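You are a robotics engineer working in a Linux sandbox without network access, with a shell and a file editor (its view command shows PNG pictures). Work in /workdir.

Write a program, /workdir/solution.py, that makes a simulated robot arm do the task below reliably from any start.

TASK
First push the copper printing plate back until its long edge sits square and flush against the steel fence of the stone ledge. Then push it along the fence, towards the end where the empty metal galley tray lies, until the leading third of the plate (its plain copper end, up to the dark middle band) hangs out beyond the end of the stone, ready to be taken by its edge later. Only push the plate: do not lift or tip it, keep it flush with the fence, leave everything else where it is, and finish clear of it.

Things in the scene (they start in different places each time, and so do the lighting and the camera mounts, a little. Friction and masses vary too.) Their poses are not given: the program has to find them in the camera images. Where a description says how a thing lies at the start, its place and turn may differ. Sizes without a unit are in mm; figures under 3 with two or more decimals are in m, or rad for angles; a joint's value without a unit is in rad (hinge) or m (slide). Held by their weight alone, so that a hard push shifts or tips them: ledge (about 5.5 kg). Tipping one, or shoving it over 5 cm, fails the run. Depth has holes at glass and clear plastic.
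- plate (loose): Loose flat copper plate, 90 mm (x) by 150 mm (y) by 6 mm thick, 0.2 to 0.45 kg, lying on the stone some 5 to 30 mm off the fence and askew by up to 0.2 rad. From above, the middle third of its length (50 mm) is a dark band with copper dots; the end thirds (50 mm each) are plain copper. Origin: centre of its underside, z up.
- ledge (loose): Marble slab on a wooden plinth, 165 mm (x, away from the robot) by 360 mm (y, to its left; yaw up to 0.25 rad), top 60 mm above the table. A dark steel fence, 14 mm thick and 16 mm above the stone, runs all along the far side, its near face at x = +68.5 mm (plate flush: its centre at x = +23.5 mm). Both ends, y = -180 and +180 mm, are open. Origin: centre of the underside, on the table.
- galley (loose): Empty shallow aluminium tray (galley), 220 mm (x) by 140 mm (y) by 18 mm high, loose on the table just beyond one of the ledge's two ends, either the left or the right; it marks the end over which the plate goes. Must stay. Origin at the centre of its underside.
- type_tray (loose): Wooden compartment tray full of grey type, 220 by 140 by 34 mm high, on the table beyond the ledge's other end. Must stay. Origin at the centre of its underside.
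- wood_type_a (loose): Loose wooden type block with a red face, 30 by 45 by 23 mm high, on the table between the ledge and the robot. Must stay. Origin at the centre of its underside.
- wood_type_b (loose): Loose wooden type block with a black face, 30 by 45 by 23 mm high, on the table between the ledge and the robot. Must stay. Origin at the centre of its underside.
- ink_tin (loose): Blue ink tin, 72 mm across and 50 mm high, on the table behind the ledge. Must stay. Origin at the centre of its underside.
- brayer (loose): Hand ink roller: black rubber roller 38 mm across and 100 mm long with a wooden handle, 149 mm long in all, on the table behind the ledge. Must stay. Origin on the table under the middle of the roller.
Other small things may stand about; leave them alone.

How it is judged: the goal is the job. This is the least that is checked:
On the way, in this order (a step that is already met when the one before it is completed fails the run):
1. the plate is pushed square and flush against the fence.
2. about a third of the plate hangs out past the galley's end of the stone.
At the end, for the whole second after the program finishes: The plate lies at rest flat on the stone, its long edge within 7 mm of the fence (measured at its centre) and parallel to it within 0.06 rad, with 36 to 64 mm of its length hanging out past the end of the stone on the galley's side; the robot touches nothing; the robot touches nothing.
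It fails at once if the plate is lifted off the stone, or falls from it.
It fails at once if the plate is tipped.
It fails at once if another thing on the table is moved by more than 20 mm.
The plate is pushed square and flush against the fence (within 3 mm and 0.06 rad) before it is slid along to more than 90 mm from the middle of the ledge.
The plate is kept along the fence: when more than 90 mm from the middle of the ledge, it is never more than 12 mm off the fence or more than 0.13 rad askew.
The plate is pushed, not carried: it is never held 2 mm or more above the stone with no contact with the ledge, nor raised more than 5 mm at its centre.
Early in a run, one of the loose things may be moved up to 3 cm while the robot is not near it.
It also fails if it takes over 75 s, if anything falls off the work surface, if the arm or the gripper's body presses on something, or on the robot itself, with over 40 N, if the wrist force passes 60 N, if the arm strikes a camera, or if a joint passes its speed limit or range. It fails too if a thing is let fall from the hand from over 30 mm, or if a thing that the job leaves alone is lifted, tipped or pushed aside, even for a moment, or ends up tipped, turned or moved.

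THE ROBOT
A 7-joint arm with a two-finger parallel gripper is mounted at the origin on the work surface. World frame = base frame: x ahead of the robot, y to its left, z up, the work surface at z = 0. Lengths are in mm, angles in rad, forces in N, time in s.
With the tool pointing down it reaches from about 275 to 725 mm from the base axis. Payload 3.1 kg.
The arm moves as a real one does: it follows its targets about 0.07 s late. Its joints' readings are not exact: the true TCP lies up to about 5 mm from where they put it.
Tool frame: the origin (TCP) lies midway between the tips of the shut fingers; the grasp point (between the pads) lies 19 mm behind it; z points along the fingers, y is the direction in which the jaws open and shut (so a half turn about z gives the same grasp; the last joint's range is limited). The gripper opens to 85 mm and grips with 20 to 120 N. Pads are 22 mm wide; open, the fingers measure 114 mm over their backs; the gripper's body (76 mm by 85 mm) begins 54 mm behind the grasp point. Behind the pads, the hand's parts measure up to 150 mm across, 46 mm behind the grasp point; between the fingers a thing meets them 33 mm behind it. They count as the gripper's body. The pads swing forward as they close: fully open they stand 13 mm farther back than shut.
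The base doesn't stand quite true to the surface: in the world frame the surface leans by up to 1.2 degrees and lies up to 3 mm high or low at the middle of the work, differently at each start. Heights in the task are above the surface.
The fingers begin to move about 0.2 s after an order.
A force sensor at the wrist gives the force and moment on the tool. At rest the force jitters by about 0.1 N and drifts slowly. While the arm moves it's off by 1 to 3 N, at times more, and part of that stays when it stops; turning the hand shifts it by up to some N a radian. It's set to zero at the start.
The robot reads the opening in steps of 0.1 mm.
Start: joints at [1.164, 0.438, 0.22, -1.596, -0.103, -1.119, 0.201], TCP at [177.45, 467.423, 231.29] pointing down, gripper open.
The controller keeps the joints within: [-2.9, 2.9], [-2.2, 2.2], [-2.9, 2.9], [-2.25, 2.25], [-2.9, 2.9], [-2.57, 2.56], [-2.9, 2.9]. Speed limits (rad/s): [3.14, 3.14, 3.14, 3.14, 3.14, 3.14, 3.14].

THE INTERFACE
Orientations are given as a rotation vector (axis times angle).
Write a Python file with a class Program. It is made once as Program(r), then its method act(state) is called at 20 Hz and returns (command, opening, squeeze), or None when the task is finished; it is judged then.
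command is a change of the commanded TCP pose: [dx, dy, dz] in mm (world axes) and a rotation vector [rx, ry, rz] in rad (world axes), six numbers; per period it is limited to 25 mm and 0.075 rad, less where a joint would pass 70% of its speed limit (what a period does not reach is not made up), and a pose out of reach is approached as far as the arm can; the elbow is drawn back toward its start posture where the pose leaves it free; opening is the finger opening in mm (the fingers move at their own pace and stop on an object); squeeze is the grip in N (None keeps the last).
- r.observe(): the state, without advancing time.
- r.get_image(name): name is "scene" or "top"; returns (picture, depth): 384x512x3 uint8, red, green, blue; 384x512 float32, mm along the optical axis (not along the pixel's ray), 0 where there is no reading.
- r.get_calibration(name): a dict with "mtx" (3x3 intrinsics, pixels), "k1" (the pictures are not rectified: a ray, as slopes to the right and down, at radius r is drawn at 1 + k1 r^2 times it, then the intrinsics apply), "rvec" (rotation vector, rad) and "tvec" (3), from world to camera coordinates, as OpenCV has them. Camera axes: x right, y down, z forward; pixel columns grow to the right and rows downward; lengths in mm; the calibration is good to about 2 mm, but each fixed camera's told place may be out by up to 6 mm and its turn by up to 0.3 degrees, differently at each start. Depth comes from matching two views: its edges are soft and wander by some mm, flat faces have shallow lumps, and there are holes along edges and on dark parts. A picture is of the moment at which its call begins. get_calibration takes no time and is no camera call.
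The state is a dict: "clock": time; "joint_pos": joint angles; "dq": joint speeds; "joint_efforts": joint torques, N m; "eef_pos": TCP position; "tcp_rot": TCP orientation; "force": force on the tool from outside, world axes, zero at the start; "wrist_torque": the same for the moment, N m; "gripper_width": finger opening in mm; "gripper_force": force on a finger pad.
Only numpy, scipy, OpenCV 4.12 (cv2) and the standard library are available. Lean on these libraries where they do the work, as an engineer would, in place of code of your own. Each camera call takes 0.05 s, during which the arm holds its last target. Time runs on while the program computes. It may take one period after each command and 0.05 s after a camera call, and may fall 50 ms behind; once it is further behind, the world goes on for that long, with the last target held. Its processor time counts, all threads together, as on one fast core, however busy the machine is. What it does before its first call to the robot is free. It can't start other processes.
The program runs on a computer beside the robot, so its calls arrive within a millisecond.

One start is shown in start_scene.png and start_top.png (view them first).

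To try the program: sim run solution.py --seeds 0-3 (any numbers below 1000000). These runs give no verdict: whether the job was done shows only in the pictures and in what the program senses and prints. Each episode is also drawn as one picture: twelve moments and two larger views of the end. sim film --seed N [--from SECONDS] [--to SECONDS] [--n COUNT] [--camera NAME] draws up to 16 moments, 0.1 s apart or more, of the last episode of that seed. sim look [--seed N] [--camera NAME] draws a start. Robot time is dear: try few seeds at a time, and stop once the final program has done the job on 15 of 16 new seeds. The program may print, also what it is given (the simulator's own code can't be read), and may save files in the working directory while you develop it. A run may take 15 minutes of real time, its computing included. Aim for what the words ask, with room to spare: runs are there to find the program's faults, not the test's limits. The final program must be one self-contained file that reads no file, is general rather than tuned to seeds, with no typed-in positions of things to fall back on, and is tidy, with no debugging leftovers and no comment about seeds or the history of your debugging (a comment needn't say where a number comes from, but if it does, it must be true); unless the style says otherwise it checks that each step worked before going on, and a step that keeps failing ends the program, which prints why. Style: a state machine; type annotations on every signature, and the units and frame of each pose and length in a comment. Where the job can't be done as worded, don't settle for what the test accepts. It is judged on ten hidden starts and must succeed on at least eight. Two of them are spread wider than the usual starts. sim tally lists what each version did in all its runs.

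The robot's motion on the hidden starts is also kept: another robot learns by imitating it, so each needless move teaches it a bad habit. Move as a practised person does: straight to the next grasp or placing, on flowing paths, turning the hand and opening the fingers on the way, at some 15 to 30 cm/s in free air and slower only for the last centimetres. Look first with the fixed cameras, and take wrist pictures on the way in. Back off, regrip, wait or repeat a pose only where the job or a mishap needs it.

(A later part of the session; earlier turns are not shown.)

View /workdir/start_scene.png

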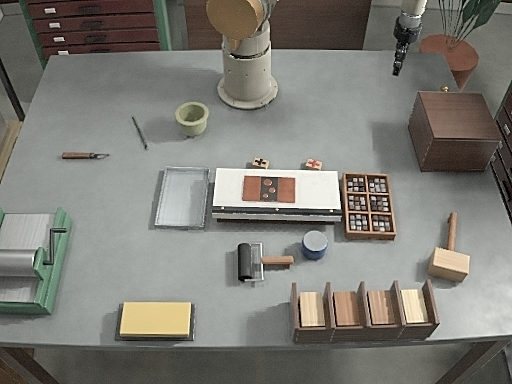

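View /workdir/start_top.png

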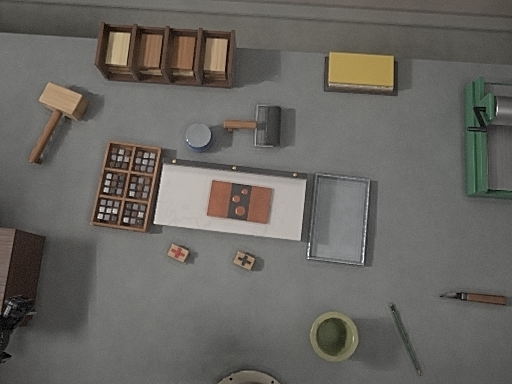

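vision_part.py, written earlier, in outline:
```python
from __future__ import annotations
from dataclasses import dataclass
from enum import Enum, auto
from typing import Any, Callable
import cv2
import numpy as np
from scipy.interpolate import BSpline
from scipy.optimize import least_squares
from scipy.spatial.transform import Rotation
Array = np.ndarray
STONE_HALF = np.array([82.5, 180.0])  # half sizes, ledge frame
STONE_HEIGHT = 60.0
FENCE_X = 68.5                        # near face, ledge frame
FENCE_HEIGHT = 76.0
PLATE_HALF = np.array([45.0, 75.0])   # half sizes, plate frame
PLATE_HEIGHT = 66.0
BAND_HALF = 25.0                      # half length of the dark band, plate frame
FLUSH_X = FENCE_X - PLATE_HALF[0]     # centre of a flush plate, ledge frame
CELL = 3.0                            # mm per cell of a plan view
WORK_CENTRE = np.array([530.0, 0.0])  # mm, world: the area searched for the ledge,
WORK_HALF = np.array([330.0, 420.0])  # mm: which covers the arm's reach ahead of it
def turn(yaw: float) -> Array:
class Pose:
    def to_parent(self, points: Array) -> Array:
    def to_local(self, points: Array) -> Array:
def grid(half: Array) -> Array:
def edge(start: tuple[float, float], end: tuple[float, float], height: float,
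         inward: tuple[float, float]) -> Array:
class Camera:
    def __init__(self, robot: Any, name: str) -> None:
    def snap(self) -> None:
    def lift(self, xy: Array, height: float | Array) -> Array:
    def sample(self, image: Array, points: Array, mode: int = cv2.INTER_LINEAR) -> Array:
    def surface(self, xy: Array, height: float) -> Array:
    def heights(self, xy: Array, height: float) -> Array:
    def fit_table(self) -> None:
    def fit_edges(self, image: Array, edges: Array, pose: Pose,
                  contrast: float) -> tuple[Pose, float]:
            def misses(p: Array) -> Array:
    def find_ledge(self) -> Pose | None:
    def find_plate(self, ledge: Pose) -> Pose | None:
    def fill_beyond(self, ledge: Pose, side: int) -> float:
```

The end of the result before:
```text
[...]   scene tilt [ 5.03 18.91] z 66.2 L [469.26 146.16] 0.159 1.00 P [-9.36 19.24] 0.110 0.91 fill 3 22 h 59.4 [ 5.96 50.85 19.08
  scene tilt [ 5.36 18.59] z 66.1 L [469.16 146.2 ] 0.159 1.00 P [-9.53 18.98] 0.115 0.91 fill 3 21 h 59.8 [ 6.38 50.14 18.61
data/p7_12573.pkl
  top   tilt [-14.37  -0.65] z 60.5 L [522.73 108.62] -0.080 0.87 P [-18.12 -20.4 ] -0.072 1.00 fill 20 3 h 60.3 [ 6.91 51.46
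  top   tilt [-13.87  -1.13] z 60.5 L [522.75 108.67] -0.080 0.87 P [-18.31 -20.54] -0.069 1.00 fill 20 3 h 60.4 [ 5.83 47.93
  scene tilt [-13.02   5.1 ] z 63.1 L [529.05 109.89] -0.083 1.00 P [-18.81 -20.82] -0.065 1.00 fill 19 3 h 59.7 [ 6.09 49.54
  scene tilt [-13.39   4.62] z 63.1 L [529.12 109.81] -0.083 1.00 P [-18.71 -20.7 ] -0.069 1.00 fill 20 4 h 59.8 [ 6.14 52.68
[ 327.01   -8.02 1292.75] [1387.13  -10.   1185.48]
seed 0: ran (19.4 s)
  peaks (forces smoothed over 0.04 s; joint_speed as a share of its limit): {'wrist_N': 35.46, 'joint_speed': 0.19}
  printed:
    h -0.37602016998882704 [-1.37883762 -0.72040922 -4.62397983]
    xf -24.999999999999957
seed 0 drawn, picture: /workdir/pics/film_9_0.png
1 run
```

View /workdir/pics/film_9_0.png

```bash
cd /workdir; cat > l1.py <<'E'
import pickle,numpy as np
from vision_part import *
np.set_printoptions(precision=1,suppress=True,floatmode='fixed',linewidth=200)
log,pics,(xy,yaw,T,pxy,pyaw),tab,cal=pickle.load(open('exp1.pkl','rb'))
L=Pose(xy,yaw)
def loc(p): return np.r_[L.to_local(p[:2]),p[2]-p[:2]@T[:2]-T[2]-60]
for i,(tag,p,rv,st) in enumerate(log):
    if tag in('app','round','slide','ret') and i%3: continue
    f=np.r_[st['force'][:2]@turn(yaw),st['force'][2]]
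    print('%.2f %5s'%(st['clock'],tag),loc(p),loc(st['eef_pos'])-loc(log[max(i-1,0)][1]),'F',f,'rot',1000*(Rotation.from_rotvec(st['tcp_rot'])*Rotation.from_rotvec(rv).inv()).as_rotvec(),st['gripper_width'])
E
python3 l1.py
```

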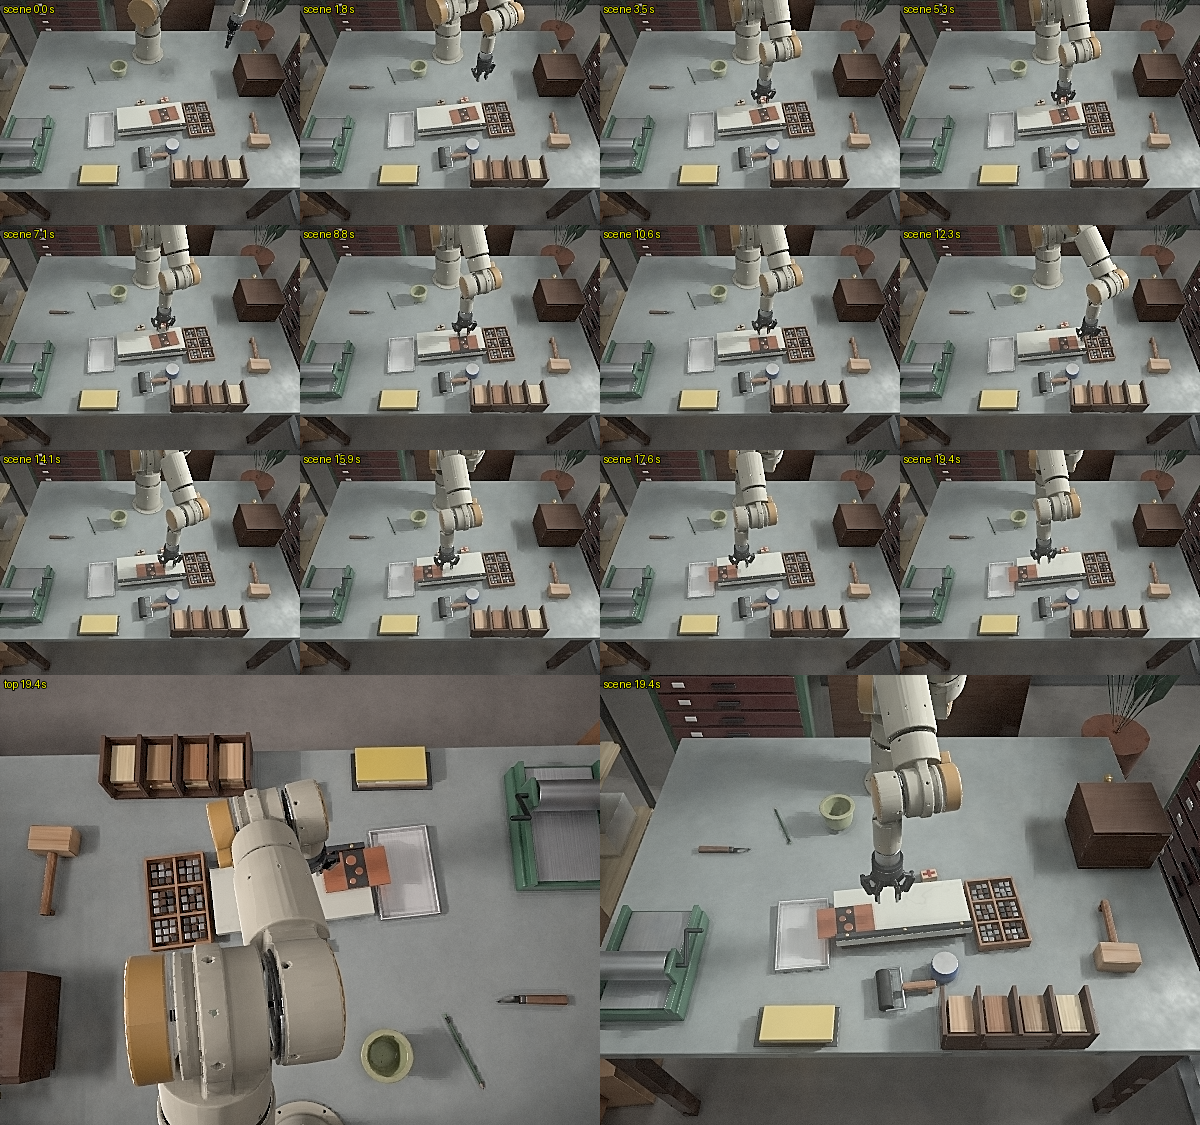

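```text
0.00   app [-346.5  491.7  154.7] [-0.3  0.5  0.1] F [0.0 0.0 0.0] rot [-0.0  0.0  1.3] 85.422
0.25   app [-341.8  484.6  153.4] [-2.7  4.2  0.7] F [-0.3  0.2 -0.2] rot [-0.2  0.0 19.6] 85.422
0.40   app [-332.1  469.9  150.8] [-3.9  9.1  3.5] F [-1.0  0.7  0.8] rot [ 5.1 -3.4 35.5] 73.14
0.55   app [-318.1  448.7  147.0] [-4.7  9.7  4.9] F [-0.0  0.6 -1.2] rot [ 5.2 -4.5 44.3] 51.611999999999995
0.70   app [-300.5  422.1  142.3] [-5.7 11.4  5.8] F [-0.8  0.1  0.3] rot [ 5.8 -5.2 51.2] 40.02
0.85   app [-280.0  391.1  136.7] [-6.7 12.8  6.3] F [ 0.6 -1.4  0.3] rot [ 5.4 -5.7 59.0] 40.02
1.00   app [-257.4  356.9  130.6] [-7.6 14.1  6.6] F [ 1.3 -0.1 -0.9] rot [ 4.9 -6.2 64.9] 40.02
1.15   app [-233.3  320.5  124.1] [-8.1 15.2  7.7] F [ 2.0 -0.5 -0.1] rot [ 6.0 -7.9 68.9] 40.02
1.30   app [-208.5  283.0  117.4] [-7.6 16.3 10.4] F [-0.0 -0.9 -0.1] rot [  9.5 -12.5  70.8] 40.02
1.45   app [-183.7  245.5  110.7] [-7.9 16.1 10.1] F [ 1.9 -2.3  0.3] rot [  7.8 -12.7  70.5] 40.02
1.60   app [-159.7  209.2  104.2] [-10.8  13.4   8.3] F [ 2.1 -0.5  0.4] rot [ 2.3 -7.6 67.5] 40.02
1.75   app [-137.0  174.9   98.1] [-9.9 12.9  8.2] F [ 2.4 -0.8 -0.3] rot [ 1.9 -8.4 62.8] 40.02
1.90   app [-116.5  144.0   92.5] [-9.2 11.6  7.9] F [ 3.0 -2.5  0.1] rot [ 1.0 -8.2 55.8] 40.02
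2.05   app [-98.9 117.3  87.8] [-7.1  9.6  7.5] F [ 4.2 -2.4  0.2] rot [  0.8 -11.0  48.4] 40.02
2.20   app [-84.9  96.1  84.0] [-4.6  5.8  7.4] F [ 1.5 -3.6  0.3] rot [  0.7 -14.6  32.9] 40.02
2.35   app [-75.2  81.4  81.4] [-3.4  4.3  6.4] F [ 2.9 -2.9 -0.3] rot [  3.1 -13.2  17.8] 40.02
2.50   app [-70.5  74.3  80.1] [-1.0  1.6  5.5] F [ 2.5 -3.3 -0.2] rot [  0.7 -11.3   5.9] 40.02
2.65   app [-70.2  73.8  77.4] [ 1.2 -0.2  4.7] F [ 3.0 -3.3 -0.2] rot [ 0.1 -9.3 -2.7] 40.02
2.80   app [-70.2  73.8  65.8] [ 3.2  1.4 11.2] F [ 3.5 -2.9  0.5] rot [  0.4 -11.3   0.2] 40.02
2.95   app [-70.2  73.8  49.0] [ 1.7  1.2 11.5] F [ 3.0 -2.9  0.6] rot [-0.4 -8.5  0.3] 40.02
3.10   app [-70.2  73.8  31.4] [ 1.1  0.8 10.7] F [ 3.4 -2.1  0.4] rot [-1.0 -6.9 -0.1] 40.02
3.25   app [-70.2  73.8  17.6] [0.9 0.6 8.9] F [ 2.8 -3.3  0.2] rot [-1.1 -6.3 -0.3] 40.02
3.40   app [-70.2  73.8  12.0] [0.8 0.6 5.6] F [ 2.3 -3.3 -0.0] rot [-1.2 -6.0 -0.4] 40.02
3.45     w [-70.2  73.8  12.0] [0.7 0.5 4.1] F [ 2.5 -3.0 -0.2] rot [-1.3 -5.9 -0.4] 40.02
3.50     w [-70.2  73.8  12.0] [0.7 0.5 3.1] F [ 2.7 -2.7 -0.6] rot [-1.3 -5.9 -0.4] 40.02
3.55     w [-70.2  73.8  12.0] [1.0 0.5 3.1] F [ 2.8 -3.2  0.2] rot [-1.4 -6.5 -0.4] 40.02
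3.60     w [-70.2  73.8  12.0] [1.0 0.4 2.8] F [ 2.5 -2.8 -0.2] rot [-1.5 -6.2 -0.4] 40.02
3.65     w [-70.2  73.8  12.0] [0.6 0.4 2.3] F [ 2.4 -2.9 -0.4] rot [-1.7 -5.0 -0.4] 40.02
3.70     w [-70.2  73.8  12.0] [0.5 0.4 2.1] F [ 2.6 -3.0  0.2] rot [-1.8 -4.5 -0.4] 40.02
3.75     w [-70.2  73.8  12.0] [0.2 0.4 1.6] F [ 2.8 -2.9 -0.3] rot [-2.0 -3.8 -0.4] 40.02
3.80     w [-70.2  73.8  12.0] [-0.0  0.4  1.5] F [ 2.5 -3.0 -0.4] rot [-2.0 -3.2 -0.5] 40.02
3.85     w [-70.2  73.8  12.0] [0.2 0.4 1.9] F [ 2.8 -3.1  0.1] rot [-1.8 -4.1 -0.5] 40.02
3.90     w [-70.2  73.8  12.0] [0.6 0.4 2.4] F [ 2.7 -3.3 -0.3] rot [-1.6 -5.1 -0.4] 40.02
3.95  down [-70.2  73.8  11.5] [0.8 0.4 2.8] F [ 2.7 -2.8 -0.1] rot [-1.4 -6.0 -0.5] 40.02
4.10  down [-70.2  73.8  11.0] [1.1 0.5 4.0] F [ 2.6 -3.1  0.1] rot [-1.0 -7.2 -0.6] 40.02
4.15  down [-70.2  73.8  10.5] [1.4 0.5 4.5] F [ 2.5 -2.9  0.1] rot [-1.0 -7.9 -0.9] 40.02
4.20  down [-70.2  73.8  10.0] [1.6 0.5 4.5] F [ 2.9 -3.1  0.3] rot [-1.0 -8.3 -0.5] 40.02
4.25  down [-70.2  73.8   9.5] [1.5 0.6 4.6] F [ 2.7 -3.1  0.1] rot [-0.9 -8.3 -0.3] 40.02
4.30  down [-70.2  73.8   9.0] [1.5 0.7 4.7] F [ 2.8 -3.0  0.2] rot [-0.7 -8.4 -0.3] 40.02
4.35  down [-70.2  73.8   8.5] [1.5 0.7 4.9] F [ 2.6 -3.2 -0.2] rot [-0.6 -8.6 -0.4] 40.02
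4.40  down [-70.2  73.8   8.0] [1.6 0.6 5.1] F [ 2.3 -2.8  0.1] rot [-0.6 -9.0 -0.4] 40.02
4.45  down [-70.2  73.8   7.5] [1.8 0.6 5.3] F [ 2.8 -2.8 -0.2] rot [-0.5 -9.4 -0.5] 40.02
4.50  down [-70.2  73.8   7.0] [1.9 0.6 5.4] F [ 2.8 -3.0 -0.0] rot [-0.4 -9.8 -0.5] 40.02
4.55  down [-70.2  73.8   6.5] [2.0 0.6 5.6] F [ 2.9 -2.7 -0.0] rot [ -0.3 -10.1  -0.5] 40.02
4.60  down [-70.2  73.8   6.0] [2.1 0.6 5.8] F [ 2.9 -2.8 -0.0] rot [ -0.3 -10.5  -0.5] 40.02
4.65  down [-70.2  73.8   5.5] [2.2 0.7 6.0] F [ 2.8 -2.9 -0.0] rot [ -0.2 -10.9  -0.5] 40.02
4.70  down [-70.2  73.8   5.0] [2.4 0.7 6.2] F [ 2.5 -3.0  0.1] rot [ -0.1 -11.3  -0.5] 40.02
4.75  down [-70.2  73.8   4.5] [2.5 0.7 6.5] F [ 2.5 -3.3  0.4] rot [  0.0 -11.7  -0.5] 40.02
4.80  down [-70.2  73.8   4.0] [2.6 0.7 6.5] F [ 2.7 -3.0  0.0] rot [ -0.0 -11.9  -0.4] 40.02
4.85  down [-70.2  73.8   3.5] [2.3 0.7 6.0] F [ 2.7 -3.4 -0.2] rot [ -0.2 -11.0  -0.4] 40.02
4.90  down [-70.2  73.8   3.0] [2.0 0.6 5.6] F [ 2.9 -3.1  0.0] rot [ -0.4 -10.1  -0.5] 40.02
4.95  down [-70.2  73.8   2.5] [1.8 0.6 5.3] F [ 2.9 -2.8  0.0] rot [-0.5 -9.4 -0.4] 40.02
5.00  down [-70.2  73.8   2.0] [1.6 0.6 5.0] F [ 2.8 -3.1  0.1] rot [-0.6 -8.9 -0.4] 40.02
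5.05  down [-70.2  73.8   1.5] [1.5 0.6 4.8] F [ 2.5 -3.1  0.0] rot [-0.7 -8.6 -0.5] 40.02
5.10  down [-70.2  73.8   1.0] [1.5 0.6 4.7] F [ 2.4 -2.9 -0.3] rot [-0.7 -8.4 -0.5] 40.02
5.15  down [-70.2  73.8   0.5] [1.5 0.6 4.6] F [ 2.1 -3.1 -0.3] rot [-0.8 -8.3 -0.5] 40.02
5.20  down [-70.2  73.8   0.0] [1.4 0.6 4.6] F [ 2.5 -3.3 -0.2] rot [-0.8 -8.2 -0.5] 40.02
5.25  down [-70.2  73.8  -0.5] [1.4 0.6 4.6] F [ 2.5 -3.6  0.2] rot [-0.8 -8.1 -0.4] 40.02
5.30  down [-70.2  73.8  -1.0] [1.4 0.6 4.5] F [ 2.9 -3.0 -0.1] rot [-0.8 -8.1 -0.5] 40.02
5.35  down [-70.2  73.8  -1.5] [1.4 0.6 4.5] F [ 2.8 -2.7  0.5] rot [-0.9 -8.0 -0.4] 40.02
5.40  down [-70.2  73.8  -2.0] [1.4 0.6 4.5] F [ 2.5 -2.6 -0.4] rot [-0.9 -8.0 -0.4] 40.02
5.45  down [-70.2  73.8  -2.5] [1.4 0.6 4.5] F [ 2.6 -3.0  0.2] rot [-0.9 -8.0 -0.4] 40.02
5.50  down [-70.2  73.8  -3.0] [1.4 0.6 4.5] F [ 2.3 -3.1 -0.1] rot [-0.9 -7.9 -0.4] 40.02
5.55  down [-70.2  73.8  -3.5] [1.4 0.6 4.5] F [ 2.7 -3.0  0.5] rot [-0.9 -7.9 -0.4] 40.02
5.60  down [-70.2  73.8  -4.0] [1.4 0.6 4.5] F [ 2.5 -3.1  0.1] rot [-0.9 -7.9 -0.4] 40.02
5.65  down [-70.2  73.8  -4.5] [1.4 0.6 4.5] F [ 2.4 -2.8  0.3] rot [-0.9 -7.9 -0.5] 40.02
5.70  down [-70.2  73.8  -5.0] [1.3 0.6 4.5] F [ 2.5 -3.0  0.2] rot [-0.9 -7.9 -0.4] 40.02
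5.75  down [-70.2  73.8  -5.5] [1.3 0.6 4.4] F [ 2.8 -3.2  0.1] rot [-0.9 -7.9 -0.4] 40.02
5.80  down [-70.2  73.8  -6.0] [1.3 0.6 4.4] F [ 2.8 -3.0  0.0] rot [-0.9 -7.9 -0.4] 40.02
5.85  down [-70.2  73.8  -6.5] [1.3 0.6 4.4] F [ 2.8 -3.1 -0.1] rot [-0.9 -7.9 -0.4] 40.02
5.90  down [-70.2  73.8  -7.0] [1.3 0.6 4.4] F [ 2.7 -3.3  0.3] rot [-0.9 -7.9 -0.4] 40.02
5.95  down [-70.2  73.8  -7.5] [1.3 0.6 4.4] F [ 3.1 -3.1  0.2] rot [-0.9 -7.9 -0.4] 40.02
6.00     w [-70.2  73.8  -7.5] [1.4 0.6 4.8] F [ 0.6 -1.9  8.7] rot [-0.9 -7.9 -0.1] 40.02
6.05     w [-70.2  73.8  -7.5] [1.4 0.6 4.7] F [-1.4 -1.6 17.6] rot [-1.1 -7.9  0.2] 40.02
6.10     w [-70.2  73.8  -7.5] [1.4 0.6 4.7] F [-1.4 -0.8 17.9] rot [-1.2 -7.9  0.2] 40.02
6.15     w [-70.2  73.8  -7.5] [1.4 0.6 4.7] F [-2.0 -1.0 21.1] rot [-1.3 -7.8  0.3] 40.02
6.20     w [-70.2  73.8  -7.5] [1.4 0.6 4.7] F [-2.5 -0.7 23.5] rot [-1.3 -7.7  0.4] 40.02
6.25     w [-70.2  73.8  -7.5] [1.4 0.6 4.6] F [-2.9 -0.5 25.4] rot [-1.4 -7.6  0.5] 40.02
6.30    up [-70.2  73.8  -7.2] [1.5 0.6 4.6] F [-3.4 -0.4 27.9] rot [-1.4 -7.5  0.5] 40.02
6.35    up [-70.2  73.8  -6.5] [1.5 0.6 4.3] F [-3.6 -0.1 30.1] rot [-1.5 -7.4  0.6] 40.02
6.40    up [-70.2  73.8  -5.6] [1.5 0.6 3.6] F [-4.2 -0.2 31.9] rot [-1.5 -7.2  0.7] 40.02
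6.45    up [-70.2  73.8  -4.9] [1.5 0.6 2.7] F [-4.9 -0.1 34.1] rot [-1.5 -7.1  0.8] 40.02
6.50    up [-70.2  73.8  -4.6] [1.5 0.6 2.0] F [-5.6 -0.3 35.3] rot [-1.4 -6.9  0.9] 40.02
6.55     w [-70.2  73.8  -4.6] [1.5 0.6 1.7] F [-5.2 -1.3 28.7] rot [-1.2 -6.9  0.7] 40.02
6.60     w [-70.2  73.8  -4.6] [1.5 0.6 1.7] F [-4.2 -1.7 24.8] rot [-1.0 -7.0  0.5] 40.02
6.65     w [-70.2  73.8  -4.6] [1.5 0.6 1.7] F [-3.9 -1.6 24.6] rot [-1.0 -7.0  0.4] 40.02
6.70     w [-70.2  73.8  -4.6] [1.5 0.6 1.7] F [-3.9 -1.4 26.1] rot [-1.0 -6.9  0.4] 40.02
6.75     w [-70.2  73.8  -4.6] [1.5 0.6 1.7] F [-3.9 -1.2 26.9] rot [-1.0 -6.9  0.5] 40.02
6.80     w [-70.2  73.8  -4.6] [1.5 0.6 1.7] F [-4.0 -1.2 26.8] rot [-1.0 -6.9  0.4] 40.02
6.85  push [-68.6  73.8  -4.6] [1.5 0.6 1.7] F [-3.8 -1.4 26.6] rot [-1.0 -6.8  0.4] 40.02
6.90  push [-67.1  73.8  -4.6] [-0.0  0.6  1.7] F [-4.5 -1.5 26.8] rot [-1.1 -6.8  0.5] 40.02
6.95  push [-65.6  73.8  -4.6] [-1.6  0.6  1.7] F [-3.0 -0.6 27.1] rot [-1.3 -6.0  0.7] 40.02
7.00  push [-64.1  73.8  -4.6] [-3.1  0.5  1.8] F [-3.6 -0.3 22.4] rot [-1.6 -4.4  1.0] 40.02
7.05  push [-62.6  73.8  -4.6] [-4.5  0.5  1.9] F [-6.6 -1.2 14.4] rot [-1.9 -1.9  1.5] 40.02
7.10  push [-61.1  73.8  -4.6] [-5.4  0.5  2.0] F [-5.5 -2.4  6.1] rot [-2.2 -0.6  1.0] 40.02
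7.15  push [-59.6  73.8  -4.6] [-2.6  0.7  2.4] F [ 4.4 -2.0  1.2] rot [-0.5 -6.8  0.0] 40.02
7.20  push [-58.1  73.8  -4.6] [-1.9  0.6  2.6] F [ 2.1 -3.0 -0.0] rot [-0.5 -8.0  0.2] 40.02
7.25  push [-56.6  73.8  -4.6] [-1.6  0.6  2.8] F [ 2.7 -2.6 -0.5] rot [-0.6 -7.7 -0.0] 40.02
7.30  push [-55.1  73.8  -4.6] [-1.4  0.6  3.0] F [ 2.5 -3.0 -0.1] rot [-0.7 -7.5 -0.3] 40.02
7.35  push [-53.6  73.8  -4.6] [-1.4  0.6  3.1] F [ 2.7 -2.9  0.2] rot [-0.7 -7.2 -0.2] 40.02
7.40  push [-52.0  73.8  -4.6] [-1.3  0.6  3.2] F [ 2.1 -2.6  0.2] rot [-0.7 -7.1 -0.3] 40.02
7.45  push [-50.5  73.8  -4.6] [-1.1  0.6  3.3] F [ 2.0 -2.4 -0.5] rot [-0.8 -7.2 -0.3] 40.02
7.50  push [-49.0  73.8  -4.6] [-1.0  0.6  3.4] F [ 2.0 -2.8 -0.4] rot [-0.8 -7.3 -0.3] 40.02
7.55  push [-47.5  73.8  -4.6] [-0.9  0.6  3.5] F [ 2.4 -2.7 -0.5] rot [-0.8 -7.5 -0.4] 40.02
7.60  push [-46.0  73.8  -4.6] [-0.8  0.6  3.5] F [ 2.1 -2.7 -0.8] rot [-0.8 -7.6 -0.4] 40.02
7.65  push [-44.5  73.8  -4.6] [-0.7  0.6  3.6] F [ 1.7 -3.0 -0.6] rot [-0.8 -7.6 -0.4] 40.02
7.70  push [-44.0  73.8  -4.6] [-0.7  0.6  3.6] F [ 2.0 -2.6 -0.7] rot [-0.8 -7.6 -0.4] 40.02
7.75  push [-43.5  73.8  -4.6] [0.4 0.6 3.7] F [ 1.8 -2.6 -0.3] rot [-0.8 -7.8 -0.4] 40.02
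7.80  push [-43.0  73.8  -4.6] [1.1 0.6 3.7] F [ 2.8 -2.5 -0.3] rot [-0.6 -8.3 -0.5] 40.02
7.85  push [-42.5  73.8  -4.6] [1.0 0.6 3.7] F [ 2.2 -2.8 -0.4] rot [-0.6 -8.1 -0.6] 40.02
7.90  push [-42.0  73.8  -4.6] [0.6 0.5 3.7] F [ 1.9 -2.5 -0.4] rot [-0.8 -7.6 -0.6] 40.02
7.95  push [-41.5  73.8  -4.6] [0.4 0.5 3.7] F [ 1.9 -2.7 -0.5] rot [-1.0 -7.3 -0.5] 40.02
8.00  push [-41.0  73.8  -4.6] [0.5 0.5 3.8] F [ 1.8 -2.8 -0.4] rot [-1.0 -7.5 -0.4] 40.02
8.05  push [-40.5  73.8  -4.6] [0.6 0.6 3.8] F [ 2.1 -2.5 -0.7] rot [-1.0 -7.8 -0.4] 40.02
8.10  push [-40.0  73.8  -4.6] [0.7 0.6 3.9] F [ 2.3 -2.5 -0.2] rot [-0.9 -7.9 -0.4] 40.02
8.15  push [-39.5  73.8  -4.6] [0.7 0.6 3.9] F [ 1.8 -2.7 -0.4] rot [-0.9 -7.9 -0.4] 40.02
8.20  push [-39.0  73.8  -4.6] [0.7 0.6 3.9] F [ 1.9 -2.7 -0.3] rot [-0.9 -7.8 -0.4] 40.02
8.25  push [-38.5  73.8  -4.6] [0.7 0.6 3.8] F [ 2.0 -3.0 -0.1] rot [-0.9 -7.8 -0.4] 40.02
8.30  push [-38.0  73.8  -4.6] [0.7 0.6 3.8] F [ 2.2 -2.9 -0.3] rot [-0.9 -7.8 -0.4] 40.02
8.35  push [-37.5  73.8  -4.6] [0.7 0.6 3.8] F [ 1.6 -3.1  0.2] rot [-0.9 -7.8 -0.4] 40.02
8.40  push [-37.0  73.8  -4.6] [0.7 0.6 3.8] F [ 1.9 -3.0  0.0] rot [-0.9 -7.8 -0.4] 40.02
8.45  push [-36.5  73.8  -4.6] [0.7 0.6 3.8] F [ 1.7 -2.7  0.1] rot [-0.9 -7.8 -0.4] 40.02
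8.50  push [-36.0  73.8  -4.6] [0.7 0.6 3.8] F [ 2.1 -2.7 -0.1] rot [-0.9 -7.8 -0.5] 40.02
8.55  push [-35.5  73.8  -4.6] [0.7 0.6 3.8] F [ 1.9 -2.8 -0.2] rot [-0.9 -7.8 -0.5] 40.02
8.60  push [-35.0  73.8  -4.6] [0.7 0.6 3.8] F [ 2.0 -2.9 -0.2] rot [-0.9 -7.8 -0.5] 40.02
8.65  push [-34.5  73.8  -4.6] [0.7 0.6 3.8] F [ 1.9 -3.4 -0.4] rot [-0.9 -7.8 -0.5] 40.02
8.70  push [-34.0  73.8  -4.6] [0.7 0.5 3.8] F [ 1.9 -3.1  0.1] rot [-0.9 -7.8 -0.6] 40.02
8.75  push [-33.5  73.8  -4.6] [0.7 0.5 3.8] F [ 2.1 -2.9  0.0] rot [-0.9 -7.8 -0.6] 40.02
8.80  push [-33.0  73.8  -4.6] [0.7 0.5 3.8] F [ 2.1 -3.0  0.0] rot [-1.0 -7.8 -0.6] 40.02
8.85  push [-32.5  73.8  -4.6] [0.7 0.5 3.8] F [ 1.7 -2.8 -0.1] rot [-1.0 -7.8 -0.6] 40.02
8.90  push [-32.0  73.8  -4.6] [0.7 0.5 3.8] F [ 1.7 -3.1  0.1] rot [-1.0 -7.8 -0.6] 40.02
8.95  push [-31.5  73.8  -4.6] [0.7 0.5 3.9] F [ 1.2 -3.1  0.2] rot [-1.0 -7.8 -0.6] 40.02
9.00  push [-31.0  73.8  -4.6] [0.7 0.5 3.9] F [ 1.7 -3.2  0.5] rot [-0.9 -7.8 -0.6] 40.02
9.05  push [-30.5  73.8  -4.6] [0.7 0.5 3.9] F [ 1.5 -3.3  0.4] rot [-0.9 -7.8 -0.5] 40.02
9.10  push [-30.0  73.8  -4.6] [0.7 0.5 3.9] F [ 1.5 -2.9  0.5] rot [-0.9 -7.8 -0.5] 40.02
9.15  push [-29.5  73.8  -4.6] [0.7 0.5 3.9] F [ 1.9 -3.1  0.5] rot [-0.9 -7.8 -0.5] 40.02
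9.20  push [-29.0  73.8  -4.6] [0.6 0.5 3.9] F [ 1.2 -3.5  0.6] rot [-1.0 -7.6 -0.4] 40.02
9.25  push [-28.5  73.8  -4.6] [0.3 0.4 3.8] F [ 0.2 -3.2  1.6] rot [-1.3 -6.9 -0.3] 40.02
9.30  push [-28.0  73.8  -4.6] [0.0 0.3 3.7] F [-0.8 -3.6  2.1] rot [-1.6 -6.3 -0.2] 40.02
9.35  push [-27.5  73.8  -4.6] [-0.3  0.2  3.7] F [-2.1 -3.5  3.1] rot [-1.8 -5.5 -0.1] 40.02
9.40  push [-27.0  73.8  -4.6] [-0.7  0.2  3.6] F [-4.0 -3.4  4.8] rot [-2.0 -4.6 -0.0] 40.02
9.45  push [-26.5  73.8  -4.6] [-1.2  0.1  3.6] F [-5.7 -3.1  6.1] rot [-2.3 -3.6  0.0] 40.02
9.50  push [-26.0  73.8  -4.6] [-1.7  0.1  3.5] F [-7.3 -2.9  7.5] rot [-2.5 -2.6  0.0] 40.02
9.55  push [-25.5  73.8  -4.6] [-2.1  0.1  3.5] F [-8.5 -2.6  8.9] rot [-2.8 -1.5  0.1] 40.02
9.60  push [-25.0  73.8  -4.6] [-2.6  0.1  3.5] F [-9.9 -2.5 10.8] rot [-3.0 -0.5  0.1] 40.02
9.65     w [-25.0  73.8  -4.6] [-3.1  0.1  3.4] F [-11.6  -2.4  12.2] rot [-3.3  0.5  0.1] 40.02
9.70     w [-25.0  73.8  -4.6] [-3.0  0.1  3.4] F [-13.1  -1.9  13.7] rot [-3.5  1.5  0.1] 40.02
9.75     w [-25.0  73.8  -4.6] [-3.0  0.1  3.4] F [-13.8  -1.9  14.5] rot [-3.6  2.0  0.1] 40.02
9.80     w [-25.0  73.8  -4.6] [-3.0  0.1  3.4] F [-13.9  -1.7  14.0] rot [-3.6  2.0  0.1] 40.02
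9.85     w [-25.0  73.8  -4.6] [-3.0  0.1  3.4] F [-14.2  -1.7  15.3] rot [-3.6  2.1  0.1] 40.02
9.90     w [-25.0  73.8  -4.6] [-3.0  0.1  3.4] F [-14.8  -1.6  15.1] rot [-3.6  2.2  0.0] 40.02
9.95 round [-25.3  73.8  -4.1] [-3.0  0.1  3.3] F [-15.1  -1.7  16.0] rot [-3.7  2.3  0.0] 40.02
10.20 round [-29.2  73.8   1.6] [-0.4  0.1 -0.5] F [-13.5  -1.7  14.3] rot [-3.8  2.6 -0.0] 40.02
10.35 round [-33.7  73.8   8.5] [ 4.1 -0.1 -2.9] F [-0.1 -3.0 -2.4] rot [-3.4 -4.3  0.8] 40.02
10.50 round [-34.7  74.6  10.4] [4.2 0.2 2.0] F [ 2.7 -3.1  1.1] rot [-1.0 -9.7 -1.2] 40.02
10.65 round [-30.2  85.0  10.4] [-0.6 -6.6  3.6] F [ 3.4 -4.0  0.3] rot [-1.9 -7.5 -3.9] 40.02
10.80 round [-22.0 104.4  10.4] [ -2.6 -10.6   6.1] F [ 1.3 -4.8  0.8] rot [ 0.1 -9.3 -9.3] 40.02
10.95 round [-11.8 128.6  10.4] [-2.7 -9.3  5.0] F [ 3.5 -4.0 -0.1] rot [ 0.6 -9.0 -2.5] 40.02
11.10 round [ -1.2 153.5  10.4] [-3.4 -8.7  4.0] F [ 2.6 -4.2 -0.4] rot [ 0.3 -7.3 -0.4] 40.02
11.25 round [  7.8 174.9  10.4] [-2.9 -6.9  3.8] F [ 3.0 -2.3  0.4] rot [ 0.6 -7.2  0.7] 40.02
11.40 round [ 13.7 188.8  10.4] [-1.7 -3.2  3.5] F [ 2.8 -3.1 -0.5] rot [ 0.9 -7.0  1.6] 40.02
11.55 round [ 15.0 191.8   9.6] [0.5 1.1 3.4] F [ 3.0 -2.3  0.1] rot [ 0.4 -7.3  1.7] 40.02
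11.70 round [ 15.0 191.8   1.3] [1.3 0.7 8.5] F [ 2.6 -3.7  0.8] rot [-1.9 -7.3 -0.4] 40.02
11.85 round [ 15.0 191.8  -4.6] [2.3 2.0 7.8] F [ 2.4 -3.5  0.6] rot [ 0.6 -8.8  0.2] 40.02
12.10 slide [ 15.0 191.1  -4.6] [0.9 2.1 3.0] F [ 2.7 -3.2 -0.1] rot [-0.4 -6.0  1.2] 40.02
12.25 slide [ 15.0 189.1  -4.6] [0.5 3.5 2.6] F [ 3.0 -2.6  0.2] rot [-1.0 -5.8  2.0] 40.02
12.40 slide [ 15.0 185.9  -4.6] [-0.2  4.1  1.7] F [ 1.7 -1.1  2.8] rot [-1.4 -4.4  1.6] 40.02
12.55 slide [ 15.0 181.5  -4.6] [0.2 2.8 2.1] F [ 2.2 -2.7  0.4] rot [-1.9 -4.8  0.0] 40.02
12.70 slide [ 15.0 176.1  -4.6] [1.0 2.9 3.2] F [ 2.6 -3.3  0.1] rot [-1.1 -6.8 -0.3] 40.02
12.85 slide [ 15.0 169.7  -4.6] [1.3 2.8 3.7] F [ 2.3 -2.9  0.1] rot [-1.5 -7.8 -0.5] 40.02
13.00 slide [ 15.0 162.5  -4.6] [1.5 3.4 3.8] F [ 2.9 -2.4 -0.3] rot [-1.3 -8.3  0.2] 40.02
13.15 slide [ 15.0 154.4  -4.6] [1.5 3.5 3.9] F [ 3.1 -2.7 -0.7] rot [-1.9 -8.4  0.7] 40.02
13.30 slide [ 15.0 145.7  -4.6] [1.7 3.5 4.0] F [ 3.2 -2.4 -1.2] rot [-2.5 -8.8  1.0] 40.02
13.45 slide [ 15.0 136.3  -4.6] [1.7 3.8 4.0] F [ 2.5 -1.4  1.0] rot [-2.0 -8.7  0.6] 40.02
13.60 slide [ 15.0 126.4  -4.6] [1.6 4.3 4.0] F [ 2.5 -1.9 -0.1] rot [-1.4 -8.5  0.1] 40.02
13.75 slide [ 15.0 116.0  -4.6] [1.5 4.6 4.0] F [ 2.4 -1.6  1.3] rot [-1.1 -8.4 -0.1] 40.02
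13.90 slide [ 15.0 105.3  -4.6] [1.4 4.7 4.0] F [ 2.0 -2.4  1.2] rot [-1.0 -8.1 -0.3] 40.02
14.05 slide [15.0 94.3 -4.6] [1.4 4.8 3.9] F [ 2.3 -1.4  1.1] rot [-1.0 -8.0 -0.4] 40.02
14.20 slide [15.0 83.1 -4.6] [1.4 4.9 3.9] F [ 2.7 -1.7  1.1] rot [-0.9 -7.9 -0.4] 40.02
14.35 slide [15.0 71.8 -4.6] [1.3 5.0 3.9] F [ 2.8 -2.0  0.9] rot [-0.9 -7.9 -0.5] 40.02
14.50 slide [15.0 60.5 -4.6] [1.3 5.0 3.9] F [ 3.0 -1.4  1.4] rot [-0.9 -7.9 -0.5] 40.02
14.65 slide [15.0 49.3 -4.6] [1.3 4.9 3.9] F [ 2.3 -2.3  1.2] rot [-1.0 -7.8 -0.7] 40.02
14.80 slide [15.0 38.2 -4.6] [1.2 4.6 3.9] F [ 2.5 -2.0  1.5] rot [-1.1 -7.8 -1.2] 40.02
14.95 slide [15.0 27.4 -4.6] [1.0 4.2 4.0] F [ 2.2 -2.4 -0.1] rot [-1.2 -7.6 -2.0] 40.02
15.10 slide [15.0 16.9 -4.6] [0.6 3.8 4.1] F [ 2.6 -1.5  0.1] rot [-1.3 -7.5 -2.8] 40.02
15.25 slide [15.0  6.8 -4.6] [0.3 4.0 4.1] F [ 2.9 -1.9 -0.1] rot [-0.5 -7.5 -2.9] 40.02
15.40 slide [15.0 -2.8 -4.6] [0.6 4.7 4.4] F [ 2.5 -2.4 -0.3] rot [ 0.4 -8.8 -1.4] 40.02
15.55 slide [ 15.0 -11.8  -4.6] [2.9 4.2 5.9] F [ 2.4 -3.0 -0.6] rot [  0.2 -13.8  -1.2] 40.02
15.70 slide [ 15.0 -20.1  -4.6] [2.2 3.9 5.0] F [ 2.7 -2.0  1.1] rot [ -0.4 -10.9  -0.7] 40.02
15.85 slide [ 15.0 -27.6  -4.6] [1.6 3.6 4.2] F [ 2.9 -1.9  0.8] rot [-0.6 -9.0 -0.6] 40.02
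16.00 slide [ 15.0 -34.3  -4.6] [1.5 3.2 4.0] F [ 2.6 -2.0  1.5] rot [-0.8 -8.4 -0.6] 40.02
16.15 slide [ 15.0 -40.0  -4.6] [1.4 2.8 3.9] F [ 3.0 -2.1  0.6] rot [-0.8 -8.1 -0.5] 40.02
16.30 slide [ 15.0 -44.8  -4.6] [1.4 2.4 3.9] F [ 2.8 -2.5  0.8] rot [-0.8 -8.0 -0.5] 40.02
16.45 slide [ 15.0 -48.4  -4.6] [1.3 2.0 3.8] F [ 2.2 -2.2  1.0] rot [-0.9 -7.9 -0.5] 40.02
16.60 slide [ 15.0 -50.8  -4.6] [1.3 1.5 3.8] F [ 2.5 -2.2  1.2] rot [-0.9 -7.9 -0.5] 40.02
16.75 slide [ 15.0 -51.9  -4.6] [1.3 1.0 3.8] F [ 2.5 -1.8  1.1] rot [-0.9 -7.9 -0.5] 40.02
16.85     w [ 15.0 -52.0  -4.6] [1.3 0.7 3.9] F [ 2.7 -2.0  1.2] rot [-0.9 -7.9 -0.5] 40.02
16.90     w [ 15.0 -52.0  -4.6] [1.3 0.5 3.8] F [ 2.9 -2.0  1.1] rot [-0.9 -7.9 -0.5] 40.02
16.95     w [ 15.0 -52.0  -4.6] [1.3 0.6 3.8] F [ 2.8 -2.4  0.8] rot [-0.9 -7.8 -0.4] 40.02
17.00     w [ 15.0 -52.0  -4.6] [1.3 0.6 3.8] F [ 2.7 -2.5  0.6] rot [-0.9 -7.8 -0.4] 40.02
17.05     w [ 15.0 -52.0  -4.6] [1.3 0.6 3.8] F [ 2.8 -2.3  0.6] rot [-0.9 -7.8 -0.4] 40.02
17.10     w [ 15.0 -52.0  -4.6] [1.3 0.6 3.8] F [ 2.9 -2.2  0.6] rot [-0.9 -7.8 -0.4] 40.02
17.30   ret [ 15.0 -51.4  -1.7] [1.3 0.4 3.1] F [ 2.6 -2.4  0.6] rot [-0.9 -7.8 -0.4] 40.02
17.45   ret [ 15.0 -48.9  11.0] [-1.6 -1.3 -5.9] F [ 2.2 -3.0 -1.9] rot [-2.1  0.9  0.1] 40.02
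17.60   ret [ 15.0 -45.4  28.4] [-0.2 -3.4 -5.9] F [ 2.8 -2.4 -1.4] rot [-3.1 -3.2 -0.9] 40.02
17.75   ret [ 15.0 -42.1  44.9] [ 1.1 -4.4 -2.6] F [ 2.4 -3.4 -0.0] rot [-2.6 -8.4 -2.9] 40.02
17.90   ret [ 15.0 -40.2  54.6] [ 1.7 -1.8  0.6] F [ 2.9 -2.0  0.2] rot [-1.5 -9.5 -1.2] 40.02
```

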